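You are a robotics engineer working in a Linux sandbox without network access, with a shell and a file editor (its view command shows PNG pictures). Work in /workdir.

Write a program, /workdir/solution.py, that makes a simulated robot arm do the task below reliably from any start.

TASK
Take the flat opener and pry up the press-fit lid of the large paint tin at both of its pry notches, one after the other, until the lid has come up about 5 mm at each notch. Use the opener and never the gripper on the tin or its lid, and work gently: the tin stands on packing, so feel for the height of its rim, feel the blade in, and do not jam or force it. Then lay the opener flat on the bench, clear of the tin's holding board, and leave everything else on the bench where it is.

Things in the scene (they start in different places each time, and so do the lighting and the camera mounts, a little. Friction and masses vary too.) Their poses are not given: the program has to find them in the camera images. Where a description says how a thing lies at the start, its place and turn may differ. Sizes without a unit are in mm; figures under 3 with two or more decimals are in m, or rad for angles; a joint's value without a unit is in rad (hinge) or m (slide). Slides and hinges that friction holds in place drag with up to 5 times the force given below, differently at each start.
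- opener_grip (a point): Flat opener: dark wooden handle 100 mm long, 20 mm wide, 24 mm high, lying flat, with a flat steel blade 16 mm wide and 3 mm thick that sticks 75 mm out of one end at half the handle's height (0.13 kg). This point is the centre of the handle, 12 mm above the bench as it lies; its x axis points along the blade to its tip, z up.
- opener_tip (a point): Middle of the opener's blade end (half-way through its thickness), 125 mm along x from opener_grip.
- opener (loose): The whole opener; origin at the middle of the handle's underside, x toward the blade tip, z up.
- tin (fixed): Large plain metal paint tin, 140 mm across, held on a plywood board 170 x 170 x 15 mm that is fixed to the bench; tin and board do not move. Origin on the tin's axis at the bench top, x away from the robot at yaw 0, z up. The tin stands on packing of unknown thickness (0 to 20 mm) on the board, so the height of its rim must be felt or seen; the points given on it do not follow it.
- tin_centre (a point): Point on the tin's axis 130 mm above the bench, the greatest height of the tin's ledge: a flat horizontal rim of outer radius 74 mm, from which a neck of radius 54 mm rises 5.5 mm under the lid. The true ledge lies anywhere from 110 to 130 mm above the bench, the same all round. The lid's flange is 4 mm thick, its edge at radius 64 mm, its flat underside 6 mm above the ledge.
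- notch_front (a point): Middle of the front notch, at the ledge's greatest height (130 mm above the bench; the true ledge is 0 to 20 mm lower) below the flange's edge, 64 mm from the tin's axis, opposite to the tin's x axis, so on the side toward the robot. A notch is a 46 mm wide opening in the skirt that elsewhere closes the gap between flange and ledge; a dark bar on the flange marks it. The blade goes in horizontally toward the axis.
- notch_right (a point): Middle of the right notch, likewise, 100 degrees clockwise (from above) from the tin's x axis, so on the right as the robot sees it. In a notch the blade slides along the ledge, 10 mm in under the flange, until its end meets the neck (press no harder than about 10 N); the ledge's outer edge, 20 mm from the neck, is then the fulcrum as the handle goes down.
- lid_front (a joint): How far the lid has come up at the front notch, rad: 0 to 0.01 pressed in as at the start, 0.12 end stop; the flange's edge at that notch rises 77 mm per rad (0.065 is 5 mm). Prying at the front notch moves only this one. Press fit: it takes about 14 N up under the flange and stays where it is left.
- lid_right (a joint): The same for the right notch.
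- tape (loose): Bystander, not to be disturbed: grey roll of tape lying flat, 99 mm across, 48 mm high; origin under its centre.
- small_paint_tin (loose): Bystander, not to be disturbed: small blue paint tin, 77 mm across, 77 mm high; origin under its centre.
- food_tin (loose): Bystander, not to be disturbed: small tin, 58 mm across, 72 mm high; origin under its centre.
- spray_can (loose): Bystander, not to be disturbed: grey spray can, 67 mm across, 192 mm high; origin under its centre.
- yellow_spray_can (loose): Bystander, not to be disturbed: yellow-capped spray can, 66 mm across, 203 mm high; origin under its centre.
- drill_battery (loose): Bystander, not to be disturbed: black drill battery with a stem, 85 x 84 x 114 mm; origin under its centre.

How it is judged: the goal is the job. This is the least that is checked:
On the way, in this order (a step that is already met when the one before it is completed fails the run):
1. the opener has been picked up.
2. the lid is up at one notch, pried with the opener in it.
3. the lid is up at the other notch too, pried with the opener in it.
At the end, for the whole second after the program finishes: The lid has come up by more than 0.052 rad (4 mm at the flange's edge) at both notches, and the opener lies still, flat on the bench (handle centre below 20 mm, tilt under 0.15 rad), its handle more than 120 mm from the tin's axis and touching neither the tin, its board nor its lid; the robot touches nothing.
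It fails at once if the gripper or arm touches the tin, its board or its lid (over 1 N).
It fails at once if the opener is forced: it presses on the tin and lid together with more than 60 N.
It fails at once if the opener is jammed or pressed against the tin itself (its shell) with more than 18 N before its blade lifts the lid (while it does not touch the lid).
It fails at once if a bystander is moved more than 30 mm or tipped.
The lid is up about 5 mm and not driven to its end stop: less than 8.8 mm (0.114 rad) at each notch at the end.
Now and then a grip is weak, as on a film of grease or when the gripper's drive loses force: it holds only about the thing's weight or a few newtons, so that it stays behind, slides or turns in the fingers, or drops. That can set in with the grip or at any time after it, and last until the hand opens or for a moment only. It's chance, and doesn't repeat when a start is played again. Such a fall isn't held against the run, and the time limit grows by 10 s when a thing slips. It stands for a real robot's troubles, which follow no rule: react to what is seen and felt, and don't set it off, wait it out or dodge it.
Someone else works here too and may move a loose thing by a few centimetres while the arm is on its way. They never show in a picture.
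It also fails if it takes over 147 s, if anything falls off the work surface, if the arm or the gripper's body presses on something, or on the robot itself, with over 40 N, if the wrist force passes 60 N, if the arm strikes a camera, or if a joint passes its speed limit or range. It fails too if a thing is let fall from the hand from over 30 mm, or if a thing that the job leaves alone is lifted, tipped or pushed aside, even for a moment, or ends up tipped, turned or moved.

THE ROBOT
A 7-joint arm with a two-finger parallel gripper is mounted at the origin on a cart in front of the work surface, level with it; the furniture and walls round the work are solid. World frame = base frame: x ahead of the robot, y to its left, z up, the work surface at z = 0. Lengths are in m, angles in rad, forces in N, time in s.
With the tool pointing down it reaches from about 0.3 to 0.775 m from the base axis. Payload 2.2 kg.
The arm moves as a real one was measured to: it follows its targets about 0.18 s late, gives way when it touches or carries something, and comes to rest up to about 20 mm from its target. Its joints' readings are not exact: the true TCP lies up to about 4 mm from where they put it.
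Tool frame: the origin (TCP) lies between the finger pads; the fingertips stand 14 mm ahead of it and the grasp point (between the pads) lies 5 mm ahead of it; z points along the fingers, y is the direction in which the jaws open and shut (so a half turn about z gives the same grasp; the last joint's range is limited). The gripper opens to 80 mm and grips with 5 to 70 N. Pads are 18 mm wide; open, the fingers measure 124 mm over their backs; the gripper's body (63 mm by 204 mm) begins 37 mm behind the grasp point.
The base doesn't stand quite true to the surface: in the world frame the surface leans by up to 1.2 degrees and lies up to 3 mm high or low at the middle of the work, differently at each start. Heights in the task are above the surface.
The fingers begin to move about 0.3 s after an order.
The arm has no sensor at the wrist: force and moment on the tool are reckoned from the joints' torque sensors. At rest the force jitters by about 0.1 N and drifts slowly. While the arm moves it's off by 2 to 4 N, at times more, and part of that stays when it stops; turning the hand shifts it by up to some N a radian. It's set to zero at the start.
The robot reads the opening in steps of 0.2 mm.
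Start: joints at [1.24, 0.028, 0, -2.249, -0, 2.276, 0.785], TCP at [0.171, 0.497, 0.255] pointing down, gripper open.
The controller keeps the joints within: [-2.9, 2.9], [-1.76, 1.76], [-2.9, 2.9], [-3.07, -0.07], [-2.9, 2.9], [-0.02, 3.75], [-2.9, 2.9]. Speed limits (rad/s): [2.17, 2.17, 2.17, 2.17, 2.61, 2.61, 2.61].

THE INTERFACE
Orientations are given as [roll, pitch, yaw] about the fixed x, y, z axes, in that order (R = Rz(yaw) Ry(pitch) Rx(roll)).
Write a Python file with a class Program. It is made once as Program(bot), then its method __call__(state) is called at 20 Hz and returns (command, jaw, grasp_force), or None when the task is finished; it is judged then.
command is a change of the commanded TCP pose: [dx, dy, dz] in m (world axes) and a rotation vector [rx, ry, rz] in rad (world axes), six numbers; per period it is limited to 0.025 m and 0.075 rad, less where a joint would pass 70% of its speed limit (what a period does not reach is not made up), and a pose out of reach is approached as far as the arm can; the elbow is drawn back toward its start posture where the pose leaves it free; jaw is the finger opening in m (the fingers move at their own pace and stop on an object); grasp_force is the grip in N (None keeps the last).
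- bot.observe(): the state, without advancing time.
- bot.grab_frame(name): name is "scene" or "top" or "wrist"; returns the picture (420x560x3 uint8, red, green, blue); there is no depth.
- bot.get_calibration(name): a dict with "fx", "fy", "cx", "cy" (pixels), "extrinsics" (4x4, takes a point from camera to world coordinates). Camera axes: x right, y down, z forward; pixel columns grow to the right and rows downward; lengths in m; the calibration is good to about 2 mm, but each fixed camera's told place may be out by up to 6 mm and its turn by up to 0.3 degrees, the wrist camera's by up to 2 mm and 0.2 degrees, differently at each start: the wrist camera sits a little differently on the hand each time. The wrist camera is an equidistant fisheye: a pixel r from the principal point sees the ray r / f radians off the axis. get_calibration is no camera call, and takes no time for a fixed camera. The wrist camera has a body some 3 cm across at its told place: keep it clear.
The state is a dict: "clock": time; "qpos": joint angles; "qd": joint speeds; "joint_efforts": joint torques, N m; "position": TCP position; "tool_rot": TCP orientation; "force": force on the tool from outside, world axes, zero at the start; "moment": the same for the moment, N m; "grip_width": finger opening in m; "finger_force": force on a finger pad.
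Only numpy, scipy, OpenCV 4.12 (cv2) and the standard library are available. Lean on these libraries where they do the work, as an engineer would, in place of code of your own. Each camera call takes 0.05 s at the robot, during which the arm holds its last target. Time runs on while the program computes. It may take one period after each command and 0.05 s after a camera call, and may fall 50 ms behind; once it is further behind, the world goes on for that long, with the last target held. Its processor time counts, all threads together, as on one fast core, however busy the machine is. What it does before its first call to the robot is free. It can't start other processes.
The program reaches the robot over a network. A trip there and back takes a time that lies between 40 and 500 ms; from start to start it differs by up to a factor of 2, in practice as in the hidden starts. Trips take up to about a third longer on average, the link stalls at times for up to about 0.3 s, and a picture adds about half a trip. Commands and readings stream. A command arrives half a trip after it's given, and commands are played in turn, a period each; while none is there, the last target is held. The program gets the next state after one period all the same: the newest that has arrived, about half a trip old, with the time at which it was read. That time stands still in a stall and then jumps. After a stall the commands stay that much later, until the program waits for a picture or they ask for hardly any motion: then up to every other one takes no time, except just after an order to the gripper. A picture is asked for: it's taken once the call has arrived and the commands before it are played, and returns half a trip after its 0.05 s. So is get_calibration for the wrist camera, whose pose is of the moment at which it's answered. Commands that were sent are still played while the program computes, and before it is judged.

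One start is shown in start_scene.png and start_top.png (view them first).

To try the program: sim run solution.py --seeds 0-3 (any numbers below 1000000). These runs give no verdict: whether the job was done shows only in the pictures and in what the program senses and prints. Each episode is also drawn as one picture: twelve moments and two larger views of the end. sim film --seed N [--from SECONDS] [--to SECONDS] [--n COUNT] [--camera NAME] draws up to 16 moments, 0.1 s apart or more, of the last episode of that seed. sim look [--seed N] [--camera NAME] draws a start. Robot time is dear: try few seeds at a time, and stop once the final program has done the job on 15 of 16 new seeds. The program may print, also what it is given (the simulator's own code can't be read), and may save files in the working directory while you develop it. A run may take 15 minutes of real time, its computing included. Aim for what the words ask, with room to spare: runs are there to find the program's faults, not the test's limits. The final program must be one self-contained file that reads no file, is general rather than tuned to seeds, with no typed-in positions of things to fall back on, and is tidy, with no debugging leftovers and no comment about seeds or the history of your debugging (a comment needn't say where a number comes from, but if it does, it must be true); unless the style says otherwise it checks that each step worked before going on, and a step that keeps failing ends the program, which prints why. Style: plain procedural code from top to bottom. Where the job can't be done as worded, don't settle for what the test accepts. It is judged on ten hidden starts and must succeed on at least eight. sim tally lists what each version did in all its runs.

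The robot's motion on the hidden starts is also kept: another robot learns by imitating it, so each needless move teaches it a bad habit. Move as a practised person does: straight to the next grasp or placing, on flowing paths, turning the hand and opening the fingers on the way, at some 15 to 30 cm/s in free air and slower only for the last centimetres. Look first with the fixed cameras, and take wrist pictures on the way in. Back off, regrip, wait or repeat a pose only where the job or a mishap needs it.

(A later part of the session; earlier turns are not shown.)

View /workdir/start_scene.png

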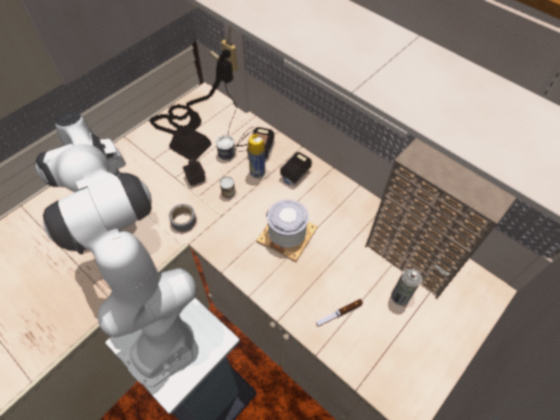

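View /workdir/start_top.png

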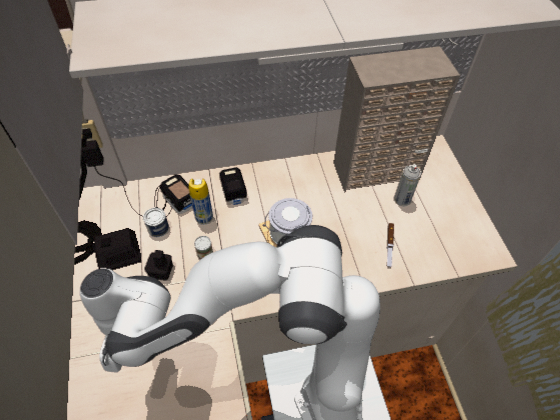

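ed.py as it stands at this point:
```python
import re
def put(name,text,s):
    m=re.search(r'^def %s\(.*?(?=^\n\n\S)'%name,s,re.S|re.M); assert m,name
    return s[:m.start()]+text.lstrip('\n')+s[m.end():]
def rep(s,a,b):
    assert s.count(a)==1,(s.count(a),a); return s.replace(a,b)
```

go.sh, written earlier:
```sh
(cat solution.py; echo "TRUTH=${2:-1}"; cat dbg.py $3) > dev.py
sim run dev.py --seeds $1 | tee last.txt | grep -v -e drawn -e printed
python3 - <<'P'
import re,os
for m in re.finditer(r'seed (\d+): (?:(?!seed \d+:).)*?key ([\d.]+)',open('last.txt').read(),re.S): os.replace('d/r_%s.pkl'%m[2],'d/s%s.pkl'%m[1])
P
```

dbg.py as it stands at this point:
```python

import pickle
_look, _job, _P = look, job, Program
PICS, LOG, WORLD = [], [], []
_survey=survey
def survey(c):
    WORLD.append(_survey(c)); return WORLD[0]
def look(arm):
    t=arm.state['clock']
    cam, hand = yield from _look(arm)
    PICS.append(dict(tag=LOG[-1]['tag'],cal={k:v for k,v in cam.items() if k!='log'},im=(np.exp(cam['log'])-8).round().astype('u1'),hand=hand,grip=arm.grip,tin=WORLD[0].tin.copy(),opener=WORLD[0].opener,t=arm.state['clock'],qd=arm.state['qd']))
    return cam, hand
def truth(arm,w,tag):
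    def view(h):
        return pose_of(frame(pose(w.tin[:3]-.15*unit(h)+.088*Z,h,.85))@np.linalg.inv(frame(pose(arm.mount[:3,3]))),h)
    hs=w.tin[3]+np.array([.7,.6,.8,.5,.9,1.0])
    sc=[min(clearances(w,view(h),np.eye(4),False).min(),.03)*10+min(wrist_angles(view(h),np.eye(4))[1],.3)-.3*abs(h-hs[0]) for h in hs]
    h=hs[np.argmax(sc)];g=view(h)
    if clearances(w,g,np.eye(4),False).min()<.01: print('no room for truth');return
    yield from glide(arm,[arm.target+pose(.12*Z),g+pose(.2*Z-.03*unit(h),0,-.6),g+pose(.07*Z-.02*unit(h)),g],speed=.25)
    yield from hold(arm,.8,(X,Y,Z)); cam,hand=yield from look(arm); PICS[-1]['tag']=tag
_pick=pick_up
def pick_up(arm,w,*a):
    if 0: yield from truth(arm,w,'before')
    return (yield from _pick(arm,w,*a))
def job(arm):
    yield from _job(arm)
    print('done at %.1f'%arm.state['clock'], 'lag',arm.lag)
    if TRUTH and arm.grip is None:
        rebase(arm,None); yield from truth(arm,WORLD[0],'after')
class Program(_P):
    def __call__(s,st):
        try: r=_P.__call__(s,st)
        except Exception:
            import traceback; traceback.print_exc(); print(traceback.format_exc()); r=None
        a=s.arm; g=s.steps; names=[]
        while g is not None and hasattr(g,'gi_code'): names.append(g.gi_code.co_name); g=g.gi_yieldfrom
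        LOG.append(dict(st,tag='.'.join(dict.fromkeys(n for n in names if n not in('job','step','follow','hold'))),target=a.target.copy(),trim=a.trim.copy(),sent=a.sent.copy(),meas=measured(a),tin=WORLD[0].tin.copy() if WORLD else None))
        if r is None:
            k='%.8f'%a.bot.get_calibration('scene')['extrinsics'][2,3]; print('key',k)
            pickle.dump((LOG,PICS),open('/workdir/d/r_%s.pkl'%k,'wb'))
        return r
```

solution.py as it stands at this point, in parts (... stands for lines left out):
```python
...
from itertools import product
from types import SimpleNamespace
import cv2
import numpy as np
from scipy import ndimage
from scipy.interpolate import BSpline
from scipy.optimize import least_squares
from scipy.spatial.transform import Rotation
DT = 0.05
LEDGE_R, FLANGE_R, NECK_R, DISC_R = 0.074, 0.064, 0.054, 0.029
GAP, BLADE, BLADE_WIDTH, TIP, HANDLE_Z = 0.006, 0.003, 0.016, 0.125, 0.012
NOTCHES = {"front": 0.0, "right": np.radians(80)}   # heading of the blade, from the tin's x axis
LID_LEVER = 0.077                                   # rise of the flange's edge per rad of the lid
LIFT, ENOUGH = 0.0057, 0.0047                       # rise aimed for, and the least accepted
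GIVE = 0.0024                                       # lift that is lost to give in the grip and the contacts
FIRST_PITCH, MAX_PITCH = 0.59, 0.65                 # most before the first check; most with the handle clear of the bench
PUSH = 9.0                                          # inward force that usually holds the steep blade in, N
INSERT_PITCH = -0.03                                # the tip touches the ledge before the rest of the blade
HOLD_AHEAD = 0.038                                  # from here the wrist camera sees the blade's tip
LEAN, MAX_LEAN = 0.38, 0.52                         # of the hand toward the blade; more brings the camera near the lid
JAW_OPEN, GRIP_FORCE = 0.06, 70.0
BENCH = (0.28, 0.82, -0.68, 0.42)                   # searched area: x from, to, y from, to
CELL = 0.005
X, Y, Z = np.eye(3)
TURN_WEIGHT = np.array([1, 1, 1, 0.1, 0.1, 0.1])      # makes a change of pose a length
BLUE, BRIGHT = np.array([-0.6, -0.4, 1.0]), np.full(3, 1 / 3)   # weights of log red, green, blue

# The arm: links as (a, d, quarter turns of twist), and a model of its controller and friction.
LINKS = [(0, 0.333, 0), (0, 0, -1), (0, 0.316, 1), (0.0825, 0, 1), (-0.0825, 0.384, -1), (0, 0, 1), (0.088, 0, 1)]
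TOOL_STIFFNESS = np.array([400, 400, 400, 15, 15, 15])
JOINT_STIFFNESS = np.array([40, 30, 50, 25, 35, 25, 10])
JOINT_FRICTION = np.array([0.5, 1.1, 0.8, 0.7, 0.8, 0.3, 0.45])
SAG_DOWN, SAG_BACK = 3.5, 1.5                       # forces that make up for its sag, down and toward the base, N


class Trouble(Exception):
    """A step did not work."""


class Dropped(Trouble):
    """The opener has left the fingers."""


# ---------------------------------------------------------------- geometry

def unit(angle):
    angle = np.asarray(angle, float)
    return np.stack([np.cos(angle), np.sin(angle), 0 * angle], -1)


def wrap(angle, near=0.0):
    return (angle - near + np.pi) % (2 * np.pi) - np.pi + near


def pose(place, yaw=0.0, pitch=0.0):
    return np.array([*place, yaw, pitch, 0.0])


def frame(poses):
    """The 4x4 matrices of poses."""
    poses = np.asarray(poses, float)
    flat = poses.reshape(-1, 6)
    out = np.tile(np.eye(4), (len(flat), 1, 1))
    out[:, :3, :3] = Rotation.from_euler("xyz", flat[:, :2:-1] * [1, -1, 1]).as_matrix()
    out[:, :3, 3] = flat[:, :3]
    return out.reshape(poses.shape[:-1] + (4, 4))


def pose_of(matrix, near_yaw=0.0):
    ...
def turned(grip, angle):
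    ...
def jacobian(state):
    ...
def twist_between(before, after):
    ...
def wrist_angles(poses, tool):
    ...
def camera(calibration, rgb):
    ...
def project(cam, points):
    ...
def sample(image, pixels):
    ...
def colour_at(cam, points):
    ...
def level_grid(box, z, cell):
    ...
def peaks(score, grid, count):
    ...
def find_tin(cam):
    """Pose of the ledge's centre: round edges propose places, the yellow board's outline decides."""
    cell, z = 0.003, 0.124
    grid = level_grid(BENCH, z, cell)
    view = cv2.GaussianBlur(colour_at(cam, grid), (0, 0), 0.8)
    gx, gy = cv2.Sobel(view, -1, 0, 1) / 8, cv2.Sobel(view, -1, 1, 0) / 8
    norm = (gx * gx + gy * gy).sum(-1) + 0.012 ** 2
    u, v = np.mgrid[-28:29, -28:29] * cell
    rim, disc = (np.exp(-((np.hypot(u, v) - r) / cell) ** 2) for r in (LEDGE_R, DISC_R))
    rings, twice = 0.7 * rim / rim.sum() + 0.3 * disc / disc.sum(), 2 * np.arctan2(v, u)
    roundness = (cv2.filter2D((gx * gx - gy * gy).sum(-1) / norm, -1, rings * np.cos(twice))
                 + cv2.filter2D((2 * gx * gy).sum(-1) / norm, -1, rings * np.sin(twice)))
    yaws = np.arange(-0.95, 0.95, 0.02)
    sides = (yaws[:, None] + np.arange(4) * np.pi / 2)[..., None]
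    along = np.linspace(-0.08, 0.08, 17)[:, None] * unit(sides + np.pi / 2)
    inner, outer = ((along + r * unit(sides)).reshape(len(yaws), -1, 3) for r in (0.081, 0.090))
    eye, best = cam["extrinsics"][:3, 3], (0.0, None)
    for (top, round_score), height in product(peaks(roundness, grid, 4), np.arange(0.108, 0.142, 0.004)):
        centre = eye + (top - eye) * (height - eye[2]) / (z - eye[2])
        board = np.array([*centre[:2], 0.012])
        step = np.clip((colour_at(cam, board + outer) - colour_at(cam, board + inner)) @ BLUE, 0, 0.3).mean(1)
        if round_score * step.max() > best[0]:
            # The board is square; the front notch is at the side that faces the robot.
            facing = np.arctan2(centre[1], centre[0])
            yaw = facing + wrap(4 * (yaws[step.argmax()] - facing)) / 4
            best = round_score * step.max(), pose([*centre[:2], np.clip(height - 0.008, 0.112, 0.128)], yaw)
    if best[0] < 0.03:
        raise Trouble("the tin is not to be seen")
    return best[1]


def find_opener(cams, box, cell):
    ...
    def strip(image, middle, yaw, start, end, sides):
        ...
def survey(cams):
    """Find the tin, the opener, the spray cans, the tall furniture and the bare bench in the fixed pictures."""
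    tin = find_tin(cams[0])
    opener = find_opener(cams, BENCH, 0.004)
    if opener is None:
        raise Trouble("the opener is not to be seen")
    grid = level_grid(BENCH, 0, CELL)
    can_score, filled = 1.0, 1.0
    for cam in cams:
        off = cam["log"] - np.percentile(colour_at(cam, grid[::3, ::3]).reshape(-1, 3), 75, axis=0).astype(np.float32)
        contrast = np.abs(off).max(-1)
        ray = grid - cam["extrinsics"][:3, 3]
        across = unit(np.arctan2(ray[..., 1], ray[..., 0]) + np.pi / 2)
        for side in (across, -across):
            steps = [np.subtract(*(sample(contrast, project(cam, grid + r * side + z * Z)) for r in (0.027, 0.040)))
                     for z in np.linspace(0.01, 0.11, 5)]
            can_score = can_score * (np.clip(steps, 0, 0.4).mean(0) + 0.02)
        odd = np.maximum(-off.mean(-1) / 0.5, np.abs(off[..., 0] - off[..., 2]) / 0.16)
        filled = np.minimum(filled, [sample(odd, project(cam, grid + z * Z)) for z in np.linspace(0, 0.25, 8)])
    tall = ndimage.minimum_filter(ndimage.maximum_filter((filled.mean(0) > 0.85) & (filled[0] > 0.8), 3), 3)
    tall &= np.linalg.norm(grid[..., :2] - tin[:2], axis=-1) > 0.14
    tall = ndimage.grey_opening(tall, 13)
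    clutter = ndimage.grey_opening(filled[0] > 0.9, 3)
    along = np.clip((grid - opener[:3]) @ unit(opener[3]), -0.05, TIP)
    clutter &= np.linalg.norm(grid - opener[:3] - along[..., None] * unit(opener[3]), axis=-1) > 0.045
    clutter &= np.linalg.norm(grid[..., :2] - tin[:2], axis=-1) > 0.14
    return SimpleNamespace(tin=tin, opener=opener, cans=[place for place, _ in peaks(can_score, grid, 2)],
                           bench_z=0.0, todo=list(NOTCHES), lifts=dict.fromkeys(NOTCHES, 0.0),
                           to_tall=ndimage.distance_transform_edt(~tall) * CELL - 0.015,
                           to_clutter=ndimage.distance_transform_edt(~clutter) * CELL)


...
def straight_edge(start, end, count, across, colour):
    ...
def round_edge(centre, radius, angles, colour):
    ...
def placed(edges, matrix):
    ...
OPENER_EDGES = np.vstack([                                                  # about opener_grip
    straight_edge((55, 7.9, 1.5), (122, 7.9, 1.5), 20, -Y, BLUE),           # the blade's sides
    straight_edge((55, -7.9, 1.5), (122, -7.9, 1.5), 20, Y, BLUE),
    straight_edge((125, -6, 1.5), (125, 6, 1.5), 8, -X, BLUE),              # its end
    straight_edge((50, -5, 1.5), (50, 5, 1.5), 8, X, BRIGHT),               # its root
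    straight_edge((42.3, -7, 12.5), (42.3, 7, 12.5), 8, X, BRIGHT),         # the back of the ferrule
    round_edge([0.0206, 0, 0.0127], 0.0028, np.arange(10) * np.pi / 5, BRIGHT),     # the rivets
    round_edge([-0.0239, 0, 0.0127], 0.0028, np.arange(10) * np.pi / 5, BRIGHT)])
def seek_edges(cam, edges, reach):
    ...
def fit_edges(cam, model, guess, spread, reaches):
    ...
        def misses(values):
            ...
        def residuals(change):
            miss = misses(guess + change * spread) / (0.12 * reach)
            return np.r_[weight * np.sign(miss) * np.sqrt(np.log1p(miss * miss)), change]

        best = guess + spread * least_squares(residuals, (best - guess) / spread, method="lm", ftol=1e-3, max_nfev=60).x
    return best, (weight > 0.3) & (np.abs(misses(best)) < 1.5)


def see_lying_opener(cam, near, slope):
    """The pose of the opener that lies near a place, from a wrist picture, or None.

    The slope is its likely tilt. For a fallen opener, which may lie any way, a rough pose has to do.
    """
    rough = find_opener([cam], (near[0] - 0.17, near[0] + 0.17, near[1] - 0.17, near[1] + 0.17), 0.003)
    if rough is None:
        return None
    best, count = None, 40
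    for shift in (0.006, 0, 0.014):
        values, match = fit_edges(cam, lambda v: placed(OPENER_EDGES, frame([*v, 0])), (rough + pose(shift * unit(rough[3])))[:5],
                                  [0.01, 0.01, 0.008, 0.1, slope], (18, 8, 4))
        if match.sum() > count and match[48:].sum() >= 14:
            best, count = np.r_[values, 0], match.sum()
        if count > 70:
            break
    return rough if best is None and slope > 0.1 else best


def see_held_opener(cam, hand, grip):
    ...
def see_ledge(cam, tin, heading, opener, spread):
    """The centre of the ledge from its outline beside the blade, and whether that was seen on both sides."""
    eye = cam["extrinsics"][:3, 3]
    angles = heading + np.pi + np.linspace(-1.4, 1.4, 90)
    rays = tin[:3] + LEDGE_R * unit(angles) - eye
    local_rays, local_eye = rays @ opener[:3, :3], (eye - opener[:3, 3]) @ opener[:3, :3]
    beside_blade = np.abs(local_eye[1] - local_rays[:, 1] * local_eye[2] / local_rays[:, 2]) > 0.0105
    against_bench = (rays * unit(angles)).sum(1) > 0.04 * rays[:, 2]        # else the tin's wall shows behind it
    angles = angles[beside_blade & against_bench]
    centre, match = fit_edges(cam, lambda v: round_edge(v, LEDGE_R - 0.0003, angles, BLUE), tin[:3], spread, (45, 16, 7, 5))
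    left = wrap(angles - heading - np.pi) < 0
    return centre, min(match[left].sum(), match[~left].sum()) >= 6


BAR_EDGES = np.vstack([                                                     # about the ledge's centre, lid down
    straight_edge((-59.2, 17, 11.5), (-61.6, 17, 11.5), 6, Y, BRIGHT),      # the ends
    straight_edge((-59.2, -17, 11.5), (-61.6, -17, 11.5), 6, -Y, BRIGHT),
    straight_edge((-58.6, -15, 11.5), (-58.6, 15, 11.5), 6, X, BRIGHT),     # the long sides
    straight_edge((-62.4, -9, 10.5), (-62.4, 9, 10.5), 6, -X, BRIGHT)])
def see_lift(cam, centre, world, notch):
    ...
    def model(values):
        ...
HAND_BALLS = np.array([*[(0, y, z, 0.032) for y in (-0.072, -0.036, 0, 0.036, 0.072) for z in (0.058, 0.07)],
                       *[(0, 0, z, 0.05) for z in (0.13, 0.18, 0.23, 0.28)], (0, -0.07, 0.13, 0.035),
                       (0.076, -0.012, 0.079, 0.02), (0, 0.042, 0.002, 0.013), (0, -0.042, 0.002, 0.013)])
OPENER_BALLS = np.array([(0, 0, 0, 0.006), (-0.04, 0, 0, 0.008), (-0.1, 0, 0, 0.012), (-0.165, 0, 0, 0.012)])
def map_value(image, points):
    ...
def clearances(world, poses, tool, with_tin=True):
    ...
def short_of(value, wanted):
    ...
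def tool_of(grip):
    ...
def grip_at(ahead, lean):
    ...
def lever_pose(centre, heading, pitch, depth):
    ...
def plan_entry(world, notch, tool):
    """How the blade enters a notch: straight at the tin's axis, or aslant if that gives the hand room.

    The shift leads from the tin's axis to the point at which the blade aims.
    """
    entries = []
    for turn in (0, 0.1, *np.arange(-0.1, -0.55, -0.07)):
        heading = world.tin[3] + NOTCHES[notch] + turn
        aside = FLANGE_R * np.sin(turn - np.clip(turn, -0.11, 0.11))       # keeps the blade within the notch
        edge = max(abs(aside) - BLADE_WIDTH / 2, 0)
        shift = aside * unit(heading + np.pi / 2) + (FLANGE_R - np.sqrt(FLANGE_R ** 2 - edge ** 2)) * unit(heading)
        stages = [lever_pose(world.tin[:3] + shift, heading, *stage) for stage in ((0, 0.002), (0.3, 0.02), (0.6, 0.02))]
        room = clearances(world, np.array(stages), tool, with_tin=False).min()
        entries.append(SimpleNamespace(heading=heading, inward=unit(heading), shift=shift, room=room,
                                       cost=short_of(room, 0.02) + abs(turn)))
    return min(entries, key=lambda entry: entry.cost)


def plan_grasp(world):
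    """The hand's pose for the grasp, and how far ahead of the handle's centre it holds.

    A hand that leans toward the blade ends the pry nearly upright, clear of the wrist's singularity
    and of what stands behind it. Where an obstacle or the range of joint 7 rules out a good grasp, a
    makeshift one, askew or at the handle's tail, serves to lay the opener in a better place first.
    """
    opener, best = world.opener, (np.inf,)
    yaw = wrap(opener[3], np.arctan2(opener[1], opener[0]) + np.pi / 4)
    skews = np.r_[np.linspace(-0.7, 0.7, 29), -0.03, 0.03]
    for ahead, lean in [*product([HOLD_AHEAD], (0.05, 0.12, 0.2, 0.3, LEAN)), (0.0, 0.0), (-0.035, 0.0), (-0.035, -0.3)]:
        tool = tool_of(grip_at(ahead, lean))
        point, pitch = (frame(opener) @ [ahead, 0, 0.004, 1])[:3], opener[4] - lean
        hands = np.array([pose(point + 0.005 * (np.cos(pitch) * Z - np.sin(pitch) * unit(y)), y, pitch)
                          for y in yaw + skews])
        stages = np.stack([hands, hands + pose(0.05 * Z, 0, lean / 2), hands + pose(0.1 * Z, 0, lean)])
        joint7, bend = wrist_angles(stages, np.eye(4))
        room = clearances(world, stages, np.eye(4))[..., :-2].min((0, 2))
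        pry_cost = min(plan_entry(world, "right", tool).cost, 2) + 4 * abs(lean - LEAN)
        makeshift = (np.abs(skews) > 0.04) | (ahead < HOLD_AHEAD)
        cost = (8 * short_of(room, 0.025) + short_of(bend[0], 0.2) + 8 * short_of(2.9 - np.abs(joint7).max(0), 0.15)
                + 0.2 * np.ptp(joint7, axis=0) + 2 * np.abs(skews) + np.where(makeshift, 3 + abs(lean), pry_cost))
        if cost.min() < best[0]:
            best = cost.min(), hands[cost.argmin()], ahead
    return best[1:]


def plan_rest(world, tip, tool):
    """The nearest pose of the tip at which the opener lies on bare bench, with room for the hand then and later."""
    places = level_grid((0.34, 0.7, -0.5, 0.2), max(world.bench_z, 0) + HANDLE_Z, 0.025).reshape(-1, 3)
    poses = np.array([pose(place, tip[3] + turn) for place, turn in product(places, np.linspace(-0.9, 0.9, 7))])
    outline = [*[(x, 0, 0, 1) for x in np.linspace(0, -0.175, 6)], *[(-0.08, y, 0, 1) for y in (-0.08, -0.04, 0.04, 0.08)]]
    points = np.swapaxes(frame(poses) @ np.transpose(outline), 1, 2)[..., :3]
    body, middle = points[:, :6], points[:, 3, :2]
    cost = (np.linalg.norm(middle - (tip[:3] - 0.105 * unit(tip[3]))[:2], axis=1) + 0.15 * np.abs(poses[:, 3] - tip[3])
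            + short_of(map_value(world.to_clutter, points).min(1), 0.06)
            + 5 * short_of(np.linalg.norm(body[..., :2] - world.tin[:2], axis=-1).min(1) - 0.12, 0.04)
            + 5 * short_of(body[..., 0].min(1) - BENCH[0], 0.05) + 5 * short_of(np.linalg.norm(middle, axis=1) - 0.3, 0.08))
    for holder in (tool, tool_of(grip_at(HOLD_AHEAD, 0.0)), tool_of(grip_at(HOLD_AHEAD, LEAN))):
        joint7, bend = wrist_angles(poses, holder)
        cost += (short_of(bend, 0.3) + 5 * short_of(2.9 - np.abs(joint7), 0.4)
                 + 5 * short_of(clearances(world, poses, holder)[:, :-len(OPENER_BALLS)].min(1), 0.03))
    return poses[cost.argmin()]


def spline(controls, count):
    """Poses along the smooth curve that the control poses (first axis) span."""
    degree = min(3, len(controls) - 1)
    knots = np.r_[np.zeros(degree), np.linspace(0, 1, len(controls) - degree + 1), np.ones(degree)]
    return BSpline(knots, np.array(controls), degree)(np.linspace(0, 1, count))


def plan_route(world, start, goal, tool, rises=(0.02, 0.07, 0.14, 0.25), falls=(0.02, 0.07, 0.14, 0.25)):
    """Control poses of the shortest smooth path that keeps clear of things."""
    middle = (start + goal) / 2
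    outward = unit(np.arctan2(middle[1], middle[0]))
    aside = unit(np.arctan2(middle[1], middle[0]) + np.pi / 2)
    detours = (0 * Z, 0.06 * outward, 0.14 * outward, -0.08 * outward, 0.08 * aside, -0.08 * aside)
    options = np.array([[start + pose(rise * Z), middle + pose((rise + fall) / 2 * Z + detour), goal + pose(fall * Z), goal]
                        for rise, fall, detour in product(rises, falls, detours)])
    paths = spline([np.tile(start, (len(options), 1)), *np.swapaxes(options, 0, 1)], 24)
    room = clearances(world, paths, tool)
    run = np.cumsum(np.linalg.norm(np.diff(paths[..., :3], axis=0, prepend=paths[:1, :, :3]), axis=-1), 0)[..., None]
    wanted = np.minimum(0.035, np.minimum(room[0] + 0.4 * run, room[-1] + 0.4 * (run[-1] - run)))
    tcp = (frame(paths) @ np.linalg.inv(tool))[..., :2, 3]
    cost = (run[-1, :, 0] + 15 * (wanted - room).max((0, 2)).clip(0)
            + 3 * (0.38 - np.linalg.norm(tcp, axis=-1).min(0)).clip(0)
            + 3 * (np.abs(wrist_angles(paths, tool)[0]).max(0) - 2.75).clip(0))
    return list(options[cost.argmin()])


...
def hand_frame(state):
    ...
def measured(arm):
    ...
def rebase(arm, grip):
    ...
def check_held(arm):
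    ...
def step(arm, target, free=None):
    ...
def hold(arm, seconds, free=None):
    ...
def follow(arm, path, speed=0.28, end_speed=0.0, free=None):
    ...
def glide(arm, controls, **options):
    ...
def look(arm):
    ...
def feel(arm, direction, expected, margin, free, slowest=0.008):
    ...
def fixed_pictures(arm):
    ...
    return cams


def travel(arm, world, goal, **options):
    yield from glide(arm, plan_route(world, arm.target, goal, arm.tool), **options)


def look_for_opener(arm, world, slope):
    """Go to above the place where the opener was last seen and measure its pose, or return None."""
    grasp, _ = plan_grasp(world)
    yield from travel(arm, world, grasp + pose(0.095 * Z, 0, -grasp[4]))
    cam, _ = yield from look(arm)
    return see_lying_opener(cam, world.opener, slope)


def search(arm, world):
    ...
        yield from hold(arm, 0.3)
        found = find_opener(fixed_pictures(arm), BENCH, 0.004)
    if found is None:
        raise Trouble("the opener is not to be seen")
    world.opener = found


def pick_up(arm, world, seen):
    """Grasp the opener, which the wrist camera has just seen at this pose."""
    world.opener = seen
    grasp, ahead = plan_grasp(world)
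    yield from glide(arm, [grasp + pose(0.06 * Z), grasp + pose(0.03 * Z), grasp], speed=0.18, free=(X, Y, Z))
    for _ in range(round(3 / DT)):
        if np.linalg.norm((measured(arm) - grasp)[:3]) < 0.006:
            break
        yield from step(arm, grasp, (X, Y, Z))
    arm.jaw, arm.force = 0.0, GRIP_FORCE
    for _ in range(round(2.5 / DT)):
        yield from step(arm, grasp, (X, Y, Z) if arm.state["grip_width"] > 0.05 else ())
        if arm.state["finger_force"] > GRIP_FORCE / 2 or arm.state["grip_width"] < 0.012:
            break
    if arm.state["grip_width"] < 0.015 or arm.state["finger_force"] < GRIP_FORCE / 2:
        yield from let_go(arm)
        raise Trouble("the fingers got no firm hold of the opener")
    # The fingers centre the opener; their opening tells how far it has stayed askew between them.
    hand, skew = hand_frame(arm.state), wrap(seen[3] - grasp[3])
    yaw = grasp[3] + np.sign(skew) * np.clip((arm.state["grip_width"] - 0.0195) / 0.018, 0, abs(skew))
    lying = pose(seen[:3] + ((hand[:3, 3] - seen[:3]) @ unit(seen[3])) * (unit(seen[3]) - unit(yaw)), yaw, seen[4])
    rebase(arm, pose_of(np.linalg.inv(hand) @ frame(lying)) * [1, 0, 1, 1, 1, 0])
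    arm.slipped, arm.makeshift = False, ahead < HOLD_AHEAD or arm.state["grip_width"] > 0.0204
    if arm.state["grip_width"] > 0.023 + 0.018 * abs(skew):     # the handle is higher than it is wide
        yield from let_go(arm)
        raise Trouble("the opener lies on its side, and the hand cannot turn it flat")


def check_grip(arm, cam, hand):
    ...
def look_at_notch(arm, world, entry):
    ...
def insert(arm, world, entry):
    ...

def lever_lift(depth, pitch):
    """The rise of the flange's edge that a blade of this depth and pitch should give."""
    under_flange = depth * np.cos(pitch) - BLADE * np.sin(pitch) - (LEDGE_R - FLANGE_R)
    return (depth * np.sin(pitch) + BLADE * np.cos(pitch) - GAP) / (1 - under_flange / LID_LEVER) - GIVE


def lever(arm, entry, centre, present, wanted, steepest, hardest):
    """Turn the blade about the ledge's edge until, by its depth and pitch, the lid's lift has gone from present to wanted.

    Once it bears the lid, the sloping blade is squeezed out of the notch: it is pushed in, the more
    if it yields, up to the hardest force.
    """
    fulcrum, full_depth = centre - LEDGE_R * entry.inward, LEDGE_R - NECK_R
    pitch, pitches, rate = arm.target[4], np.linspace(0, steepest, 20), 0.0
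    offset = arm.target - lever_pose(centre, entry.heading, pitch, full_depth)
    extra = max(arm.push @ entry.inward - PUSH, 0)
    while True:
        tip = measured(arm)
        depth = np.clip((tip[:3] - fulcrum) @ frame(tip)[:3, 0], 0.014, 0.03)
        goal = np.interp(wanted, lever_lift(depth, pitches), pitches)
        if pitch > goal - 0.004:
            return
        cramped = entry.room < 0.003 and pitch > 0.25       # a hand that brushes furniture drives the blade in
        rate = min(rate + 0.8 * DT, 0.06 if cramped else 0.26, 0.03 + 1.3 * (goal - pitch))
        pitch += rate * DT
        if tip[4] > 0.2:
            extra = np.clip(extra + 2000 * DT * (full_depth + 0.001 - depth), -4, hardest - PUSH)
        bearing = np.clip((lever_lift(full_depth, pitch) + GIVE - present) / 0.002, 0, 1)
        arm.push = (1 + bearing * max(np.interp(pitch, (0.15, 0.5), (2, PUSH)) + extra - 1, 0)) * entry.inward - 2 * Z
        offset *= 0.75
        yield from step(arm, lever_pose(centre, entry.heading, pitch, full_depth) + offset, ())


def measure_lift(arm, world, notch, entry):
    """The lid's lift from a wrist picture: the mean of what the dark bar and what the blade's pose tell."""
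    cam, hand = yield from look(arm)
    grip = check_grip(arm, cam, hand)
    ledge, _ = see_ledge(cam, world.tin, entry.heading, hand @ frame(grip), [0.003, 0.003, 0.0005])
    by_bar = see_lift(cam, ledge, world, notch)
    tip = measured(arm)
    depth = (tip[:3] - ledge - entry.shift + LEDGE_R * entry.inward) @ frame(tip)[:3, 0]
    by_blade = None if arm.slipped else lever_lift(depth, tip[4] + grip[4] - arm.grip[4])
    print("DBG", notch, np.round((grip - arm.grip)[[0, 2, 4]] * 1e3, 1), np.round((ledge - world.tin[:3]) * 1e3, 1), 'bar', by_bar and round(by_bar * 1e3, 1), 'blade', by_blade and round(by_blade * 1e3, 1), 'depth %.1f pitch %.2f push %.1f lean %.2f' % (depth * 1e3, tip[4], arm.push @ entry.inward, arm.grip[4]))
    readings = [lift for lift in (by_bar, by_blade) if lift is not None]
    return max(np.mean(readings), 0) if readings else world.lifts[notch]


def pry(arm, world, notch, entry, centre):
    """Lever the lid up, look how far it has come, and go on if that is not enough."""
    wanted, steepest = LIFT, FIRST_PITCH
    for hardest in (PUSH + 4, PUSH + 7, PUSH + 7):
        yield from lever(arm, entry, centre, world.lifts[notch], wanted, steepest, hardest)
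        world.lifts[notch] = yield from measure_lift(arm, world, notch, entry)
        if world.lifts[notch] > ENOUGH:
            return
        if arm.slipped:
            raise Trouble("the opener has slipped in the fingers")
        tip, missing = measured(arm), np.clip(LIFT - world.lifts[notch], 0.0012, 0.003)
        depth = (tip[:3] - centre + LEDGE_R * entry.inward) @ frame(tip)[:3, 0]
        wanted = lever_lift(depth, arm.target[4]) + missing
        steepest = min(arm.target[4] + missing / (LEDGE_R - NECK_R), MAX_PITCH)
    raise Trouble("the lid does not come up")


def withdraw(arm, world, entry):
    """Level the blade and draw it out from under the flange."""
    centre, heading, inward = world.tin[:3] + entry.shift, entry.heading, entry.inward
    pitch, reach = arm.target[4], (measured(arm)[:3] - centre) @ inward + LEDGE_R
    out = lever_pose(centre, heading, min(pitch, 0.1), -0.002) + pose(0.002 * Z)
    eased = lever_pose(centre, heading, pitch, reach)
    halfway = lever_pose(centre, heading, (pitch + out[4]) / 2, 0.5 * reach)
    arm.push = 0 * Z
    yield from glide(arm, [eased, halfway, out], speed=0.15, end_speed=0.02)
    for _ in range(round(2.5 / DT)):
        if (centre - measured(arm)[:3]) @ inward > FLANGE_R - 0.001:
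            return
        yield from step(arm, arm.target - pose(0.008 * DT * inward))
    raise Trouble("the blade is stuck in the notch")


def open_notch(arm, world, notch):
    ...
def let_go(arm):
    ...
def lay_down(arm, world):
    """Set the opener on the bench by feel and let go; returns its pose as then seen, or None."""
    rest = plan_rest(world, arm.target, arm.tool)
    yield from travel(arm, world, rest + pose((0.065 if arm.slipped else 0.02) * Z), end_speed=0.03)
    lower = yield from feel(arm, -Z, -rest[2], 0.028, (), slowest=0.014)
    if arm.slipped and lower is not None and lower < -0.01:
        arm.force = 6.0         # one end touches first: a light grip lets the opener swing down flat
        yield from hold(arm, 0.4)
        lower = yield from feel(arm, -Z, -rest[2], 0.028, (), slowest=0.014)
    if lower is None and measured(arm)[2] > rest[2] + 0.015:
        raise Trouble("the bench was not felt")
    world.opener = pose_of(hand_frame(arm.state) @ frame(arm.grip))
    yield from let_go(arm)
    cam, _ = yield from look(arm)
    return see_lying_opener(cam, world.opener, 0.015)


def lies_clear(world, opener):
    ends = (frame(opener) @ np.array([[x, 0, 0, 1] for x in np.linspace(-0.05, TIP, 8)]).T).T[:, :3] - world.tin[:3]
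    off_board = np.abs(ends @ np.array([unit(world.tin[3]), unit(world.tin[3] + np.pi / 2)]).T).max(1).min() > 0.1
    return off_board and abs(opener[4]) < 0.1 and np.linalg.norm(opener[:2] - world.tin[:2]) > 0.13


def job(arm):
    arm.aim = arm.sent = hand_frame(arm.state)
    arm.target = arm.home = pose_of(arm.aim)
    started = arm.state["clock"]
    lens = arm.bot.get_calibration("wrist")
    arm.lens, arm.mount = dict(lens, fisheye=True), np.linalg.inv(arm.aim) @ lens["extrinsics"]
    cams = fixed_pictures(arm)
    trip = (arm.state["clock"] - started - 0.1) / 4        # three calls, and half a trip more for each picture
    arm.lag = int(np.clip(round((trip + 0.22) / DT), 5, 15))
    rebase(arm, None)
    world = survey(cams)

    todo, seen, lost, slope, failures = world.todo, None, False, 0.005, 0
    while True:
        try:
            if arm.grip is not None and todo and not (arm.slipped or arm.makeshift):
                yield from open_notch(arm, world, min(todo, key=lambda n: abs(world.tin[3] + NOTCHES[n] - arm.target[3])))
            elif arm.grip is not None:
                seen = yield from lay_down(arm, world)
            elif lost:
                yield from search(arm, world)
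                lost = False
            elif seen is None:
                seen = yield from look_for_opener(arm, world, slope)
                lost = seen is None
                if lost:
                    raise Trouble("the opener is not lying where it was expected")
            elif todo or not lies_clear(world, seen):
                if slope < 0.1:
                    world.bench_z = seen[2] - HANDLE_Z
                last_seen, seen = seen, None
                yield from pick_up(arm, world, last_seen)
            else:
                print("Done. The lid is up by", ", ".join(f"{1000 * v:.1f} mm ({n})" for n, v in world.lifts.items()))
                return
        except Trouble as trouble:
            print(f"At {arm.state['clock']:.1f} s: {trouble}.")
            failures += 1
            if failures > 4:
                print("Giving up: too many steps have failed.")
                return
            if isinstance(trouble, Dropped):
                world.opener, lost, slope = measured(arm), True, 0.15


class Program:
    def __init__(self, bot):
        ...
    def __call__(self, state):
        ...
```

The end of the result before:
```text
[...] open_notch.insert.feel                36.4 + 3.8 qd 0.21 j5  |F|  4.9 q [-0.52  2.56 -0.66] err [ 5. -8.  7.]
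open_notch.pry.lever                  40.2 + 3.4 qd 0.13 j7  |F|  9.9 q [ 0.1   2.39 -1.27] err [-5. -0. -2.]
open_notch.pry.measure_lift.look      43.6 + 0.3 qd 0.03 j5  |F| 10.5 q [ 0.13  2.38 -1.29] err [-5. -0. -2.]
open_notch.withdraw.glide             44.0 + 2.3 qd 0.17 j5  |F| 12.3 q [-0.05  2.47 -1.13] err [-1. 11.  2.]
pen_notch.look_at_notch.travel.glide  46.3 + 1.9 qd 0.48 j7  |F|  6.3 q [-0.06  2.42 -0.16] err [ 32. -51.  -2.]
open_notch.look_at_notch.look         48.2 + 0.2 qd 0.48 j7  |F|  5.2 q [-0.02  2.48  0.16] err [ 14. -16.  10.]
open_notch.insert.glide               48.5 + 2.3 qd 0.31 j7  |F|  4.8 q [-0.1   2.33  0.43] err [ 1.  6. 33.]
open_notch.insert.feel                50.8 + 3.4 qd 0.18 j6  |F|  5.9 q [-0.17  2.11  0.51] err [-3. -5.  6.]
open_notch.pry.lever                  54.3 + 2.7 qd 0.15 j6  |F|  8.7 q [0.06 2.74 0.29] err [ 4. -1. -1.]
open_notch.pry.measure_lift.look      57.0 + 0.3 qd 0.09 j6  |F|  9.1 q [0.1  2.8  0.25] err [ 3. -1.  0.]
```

```bash
cd /workdir && cat > e11.py <<'E'
from ed import *
import re
s=open('solution.py').read()
s=re.sub(r'    print\("DBG".*\n','',s)
a=s.index("DT = 0.05");b=s.index("class Trouble")
s=s[:a]+'''DT = 0.05
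X, Y, Z = np.eye(3)

# The tin and the opener.
LEDGE_R, FLANGE_R, NECK_R, DISC_R = 0.074, 0.064, 0.054, 0.029      # the disc is on top of the lid
GAP = 0.006                                         # between the ledge and the flange
BLADE, BLADE_WIDTH, TIP, HANDLE_Z = 0.003, 0.016, 0.125, 0.012
NOTCHES = {"front": 0.0, "right": np.radians(80)}   # heading of the blade, from the tin's x axis
LID_LEVER = 0.077                                   # rise of the flange's edge per rad of the lid

# Holding and prying.
JAW_OPEN, GRIP_FORCE = 0.06, 70.0
HOLD_AHEAD = 0.038                                  # of the handle's centre, so that the wrist camera sees the notch
LEAN, MAX_LEAN = 0.38, 0.52                         # of the hand toward the blade; more brings the camera near the lid
INSERT_PITCH = -0.03                                # the tip touches the ledge before the rest of the blade
FIRST_PITCH = 0.59                                  # steepest blade before the lift has been looked at
MAX_PITCH = 0.65                                    # steepest blade with the handle clear of the bench
PUSH = 9.0                                          # inward force that usually holds the steep blade in, N
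LIFT, ENOUGH = 0.0057, 0.0046                       # rise aimed for, and the least accepted
GIVE = 0.0024                                       # rise that is lost to give in the grip and the contacts

# Pictures.
BENCH, CELL = (0.28, 0.82, -0.68, 0.42), 0.005      # searched area (x from, to, y from, to) and cell of its maps
BLUE, BRIGHT = np.array([-0.6, -0.4, 1.0]), np.full(3, 1 / 3)       # weights of log red, green, blue

# The arm: links as (a, d, quarter turns of twist), and a model of its controller and friction.
LINKS = [(0, 0.333, 0), (0, 0, -1), (0, 0.316, 1), (0.0825, 0, 1), (-0.0825, 0.384, -1), (0, 0, 1), (0.088, 0, 1)]
TOOL_STIFFNESS = np.array([400, 400, 400, 15, 15, 15])
JOINT_STIFFNESS = np.array([40, 30, 50, 25, 35, 25, 10])
JOINT_FRICTION = np.array([0.5, 1.1, 0.8, 0.7, 0.8, 0.3, 0.45])
SAG_DOWN, SAG_BACK = 3.5, 1.5                       # its sag, down and toward the base, as forces at the tool, N
TURN_WEIGHT = np.array([1, 1, 1, 0.1, 0.1, 0.1])    # makes a change of pose a length


class Hopeless(Exception):
    """The job cannot go on."""


'''+s[b:]
s=rep(s,'"""A step did not work."""','"""A step did not work, but may at another try."""')
s=rep(s,'raise Trouble("the tin is not to be seen")','raise Hopeless("the tin is not to be seen")')
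s=rep(s,'''    if opener is None:
        raise Trouble("the opener is not to be seen")''','''    if opener is None:
        raise Hopeless("the opener is not to be seen")''')
s=rep(s,'raise Trouble("the blade is stuck in the notch")','raise Hopeless("the blade is stuck in the notch")')
s=put('see_lying_opener','''
def see_lying_opener(cam, near, fallen=False):
    """The pose of the opener that lies near a place, from a wrist picture, or None.

    A fallen opener may lie tilted or on its side, so for that a rough pose will do.
    """
    rough = find_opener([cam], (near[0] - 0.17, near[0] + 0.17, near[1] - 0.17, near[1] + 0.17), 0.003)
    if rough is None:
        return None
    best, count = rough if fallen else None, 55 if fallen else 40
    for shift in (0.006, 0, 0.014):
        guess = rough + pose(shift * unit(rough[3]))
        values, match = fit_edges(cam, lambda v: placed(OPENER_EDGES, frame([*v, 0])), guess[:5],
                                  [0.01, 0.01, 0.008, 0.1, 0.15 if fallen else 0.008], (18, 8, 4))
        if match.sum() > count and match[48:].sum() >= 14:
            best, count = np.r_[values, 0], match.sum()
        if count > 70:
            break
    return best
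''',s)
s=rep(s,"def look_for_opener(arm, world, slope):","def look_for_opener(arm, world):")
s=rep(s,"see_lying_opener(cam, world.opener, slope)","see_lying_opener(cam, world.opener, world.fallen)")
s=rep(s,"see_lying_opener(cam, world.opener, 0.015)","see_lying_opener(cam, world.opener)")
s=rep(s,"    world.opener = pose_of(hand_frame(arm.state) @ frame(arm.grip))\n","    world.opener, world.fallen = pose_of(hand_frame(arm.state) @ frame(arm.grip)), False\n")
s=rep(s,"bench_z=0.0, todo","bench_z=0.0, fallen=False, todo")
s=rep(s,"    world.opener = seen\n","    world.opener = seen\n    if not world.fallen:\n        world.bench_z = seen[2] - HANDLE_Z\n")
s=rep(s,"    centre, match = fit_edges(cam, lambda v: round_edge(v, LEDGE_R - 0.0003, angles, BLUE), tin[:3], spread, (45, 16, 7, 5))","    centre, match = fit_edges(cam, lambda v: round_edge(v, LEDGE_R - 0.0003, angles, BLUE),\n                              tin[:3], spread, (45, 16, 7, 5))")
s=rep(s,"""        stages = [lever_pose(world.tin[:3] + shift, heading, *stage) for stage in ((0, 0.002), (0.3, 0.02), (0.6, 0.02))]
""","""        stages = [lever_pose(world.tin[:3] + shift, heading, pitch, depth)
                  for pitch, depth in ((0, 0.002), (0.3, 0.02), (0.6, 0.02))]
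""")
s=rep(s,"    for ahead, lean in [*product([HOLD_AHEAD], (0.05, 0.12, 0.2, 0.3, LEAN)), (0.0, 0.0), (-0.035, 0.0), (-0.035, -0.3)]:","    holds = [*product([HOLD_AHEAD], (0.05, 0.12, 0.2, 0.3, LEAN)), (0.0, 0.0), (-0.035, 0.0), (-0.035, -0.3)]\n    for ahead, lean in holds:")
s=rep(s,"    outline = [*[(x, 0, 0, 1) for x in np.linspace(0, -0.175, 6)], *[(-0.08, y, 0, 1) for y in (-0.08, -0.04, 0.04, 0.08)]]","    outline = [(x, 0, 0, 1) for x in np.linspace(0, -0.175, 6)]\n    outline += [(-0.08, y, 0, 1) for y in (-0.08, -0.04, 0.04, 0.08)]       # under the hand")
s=rep(s,"BENCH[0], 0.05) + 5 * short_of","BENCH[0], 0.05)\n            + 5 * short_of")
s=rep(s,"""    options = np.array([[start + pose(rise * Z), middle + pose((rise + fall) / 2 * Z + detour), goal + pose(fall * Z), goal]
                        for rise, fall, detour in product(rises, falls, detours)])""","""    options = np.array([[start + pose(rise * Z), middle + pose((rise + fall) / 2 * Z + detour),
                         goal + pose(fall * Z), goal] for rise, fall, detour in product(heights, heights, detours)])""")
s=rep(s,", tool, rises=(0.02, 0.07, 0.14, 0.25), falls=(0.02, 0.07, 0.14, 0.25)):",", tool):")
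s=rep(s,"    detours = (0 * Z,","    heights = (0.02, 0.07, 0.14, 0.25)\n    detours = (0 * Z,")
s=rep(s,'''def lever(arm, entry, centre, present, wanted, steepest, hardest):
    """Turn the blade about the ledge's edge until, by its depth and pitch, the lid's lift has gone from present to wanted.
''','''def blade_depth(arm, entry, centre):
    """How far the blade reaches past the edge of a ledge with this centre."""
    tip = measured(arm)
    return (tip[:3] - centre + LEDGE_R * entry.inward) @ frame(tip)[:3, 0]


def lever(arm, entry, centre, present, wanted, steepest, hardest):
    """Turn the blade about the ledge's edge until the lid should have risen from its present lift to the wanted one.
''')
s=rep(s,"    fulcrum, full_depth = centre - LEDGE_R * entry.inward, LEDGE_R - NECK_R\n","    full_depth = LEDGE_R - NECK_R\n")
s=rep(s,"""        tip = measured(arm)
        depth = np.clip((tip[:3] - fulcrum) @ frame(tip)[:3, 0], 0.014, 0.03)
        goal = np.interp(wanted, lever_lift(depth, pitches), pitches)
""","""        depth = np.clip(blade_depth(arm, entry, centre), 0.014, 0.03)
        doubt = np.clip(depth - 0.0215, 0, 0.002)           # a small gain in depth may be an error of the readings
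        goal = np.interp(wanted, lever_lift(depth - doubt, pitches), pitches)
""")
s=rep(s,"        if tip[4] > 0.2:\n","        if measured(arm)[4] > 0.2:\n")
s=rep(s,"""    tip = measured(arm)
    depth = (tip[:3] - ledge - entry.shift + LEDGE_R * entry.inward) @ frame(tip)[:3, 0]
    by_blade = None if arm.slipped else lever_lift(depth, tip[4] + grip[4] - arm.grip[4])
""","""    pitch = measured(arm)[4] + grip[4] - arm.grip[4]
    by_blade = None if arm.slipped else lever_lift(blade_depth(arm, entry, ledge + entry.shift), pitch)
""")
s=rep(s,"""        tip, missing = measured(arm), np.clip(LIFT - world.lifts[notch], 0.0012, 0.003)
        depth = (tip[:3] - centre + LEDGE_R * entry.inward) @ frame(tip)[:3, 0]
        wanted = lever_lift(depth, arm.target[4]) + missing
""","""        missing = np.clip(LIFT - world.lifts[notch], 0.0012, 0.003)
        wanted = lever_lift(blade_depth(arm, entry, centre), arm.target[4]) + missing
""")
a=s.index("def job(arm):")
s=s[:a]+'''def get_ready(arm):
    """Note where the arm and its camera are, time the link, and return the fixed cameras' pictures."""
    arm.aim = arm.sent = hand_frame(arm.state)
    arm.target = arm.home = pose_of(arm.aim)
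    started = arm.state["clock"]
    lens = arm.bot.get_calibration("wrist")
    arm.lens, arm.mount = dict(lens, fisheye=True), np.linalg.inv(arm.aim) @ lens["extrinsics"]
    cams = fixed_pictures(arm)
    trip = (arm.state["clock"] - started - 0.1) / 4         # three calls, and half a trip more for each picture
    arm.lag = int(np.clip(round((trip + 0.22) / DT), 5, 15))
    rebase(arm, None)
    return cams


def job(arm):
    """Do the step that the state of things calls for, until the lid is up and the opener lies on the bench."""
    world = survey(get_ready(arm))
    seen, lost, grasps, troubles = None, False, 0, []
    while True:
        try:
            if arm.grip is not None and world.todo and not (arm.slipped or arm.makeshift):
                nearest = min(world.todo, key=lambda notch: abs(world.tin[3] + NOTCHES[notch] - arm.target[3]))
                yield from open_notch(arm, world, nearest)
            elif arm.grip is not None:
                seen = yield from lay_down(arm, world)
            elif lost:
                yield from search(arm, world)
                lost = False
            elif seen is None:
                seen = yield from look_for_opener(arm, world)
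                lost = seen is None
                if lost:
                    raise Trouble("the opener is not lying where it was expected")
            elif world.todo or world.fallen or not lies_clear(world, seen):
                world.opener, seen, grasps = seen, None, grasps + 1
                if grasps > 6:
                    raise Hopeless("no grasp of the opener serves")
                yield from pick_up(arm, world)
            else:
                print("Done. The lid is up by", ", ".join(f"{1000 * v:.1f} mm ({n})" for n, v in world.lifts.items()))
                return
        except Trouble as trouble:
            print(f"At {arm.state['clock']:.1f} s: {trouble}.")
            troubles.append(str(trouble))
            if isinstance(trouble, Dropped):
                world.opener, world.fallen, lost = measured(arm), True, True
            if troubles.count(troubles[-1]) > 2 or len(troubles) > 6:
                break
    if arm.grip is not None:
        yield from lay_down(arm, world)
    raise Hopeless(troubles[-1])


class Program:
    def __init__(self, bot):
        self.arm = SimpleNamespace(bot=bot, state=bot.observe(), jaw=JAW_OPEN, force=GRIP_FORCE, tool=np.eye(4),
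                                   drag=np.zeros(7), load=np.zeros(3), slipped=False, makeshift=False)
        self.steps = job(self.arm)

    def __call__(self, state):
        self.arm.state = state
        try:
            return next(self.steps), self.arm.jaw, self.arm.force
        except StopIteration:
            return None
        except (Hopeless, Trouble) as reason:
            print(f"Giving up: {reason}.")
            return None
'''
s=rep(s,'''def pick_up(arm, world, seen):
    """Grasp the opener, which the wrist camera has just seen at this pose."""
    world.opener = seen
''','''def pick_up(arm, world):
    """Grasp the opener, which the wrist camera has just seen."""
    seen = world.opener
''')
open('solution.py','w').write(s)
d=open('dbg.py').read()
d=d.replace("    yield from _job(arm)\n","    try: yield from _job(arm)\n    except Hopeless as e: print('HOPELESS',e)\n")
open('dbg.py','w').write(d)
E
python3 e11.py; awk 'length>120{print FNR": "$0}' solution.py; python3 -m pyflakes solution.py 2>&1 | head; sh go.sh 40-43
```

```text
seed 40: ran (49.13 s, 0.39 s of it while the program computed)
  peaks (forces smoothed over 0.04 s; joint_speed as a share of its limit): {'wrist_N': 13.25, 'joint_speed': 0.67}
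    Done. The lid is up by 7.1 mm (front), 5.1 mm (right)
    done at 43.0 lag 11
    key 1.44706178
seed 41: ran (73.76 s, 0.56 s of it while the program computed)
  peaks (forces smoothed over 0.04 s; joint_speed as a share of its limit): {'wrist_N': 12.24, 'joint_speed': 0.51}; upsets: ['opener was moved 15 mm at 5.5 s']
    At 17.7 s: the blade missed the ledge.
    At 20.2 s: the opener has slipped in the fingers.
    Done. The lid is up by 5.0 mm (front), 6.3 mm (right)
    done at 67.7 lag 14
    key 1.45745380
seed 42: ran (52.61 s, 0.31 s of it while the program computed)
  peaks (forces smoothed over 0.04 s; joint_speed as a share of its limit): {'wrist_N': 11.91, 'joint_speed': 0.65}
    Done. The lid is up by 6.0 mm (front), 4.9 mm (right)
    done at 46.3 lag 13
    key 1.43628853
seed 43: ran (57.36 s, 0.49 s of it while the program computed)
  peaks (forces smoothed over 0.04 s; joint_speed as a share of its limit): {'wrist_N': 8.73, 'joint_speed': 0.62}
    Done. The lid is up by 5.2 mm (front), 6.1 mm (right)
    done at 51.4 lag 11
    key 1.42835700
4 run
40 TRUTH front,right [7.  5.5] [-3.1  5.  -1.4] [-1.9  0.4] 115
41 TRUTH front,right [4.7 6.2] [-3.2  3.2 -1. ] [-1.8  0. ] 111
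42 TRUTH front,right [6.2 5.3] [-4.5  3.3 -0.4] [-1.2  1.8] 116
43 TRUTH front,right [4.7 4.7] [-0.6  6.  -0.6] [-1.   0.7] 114
```

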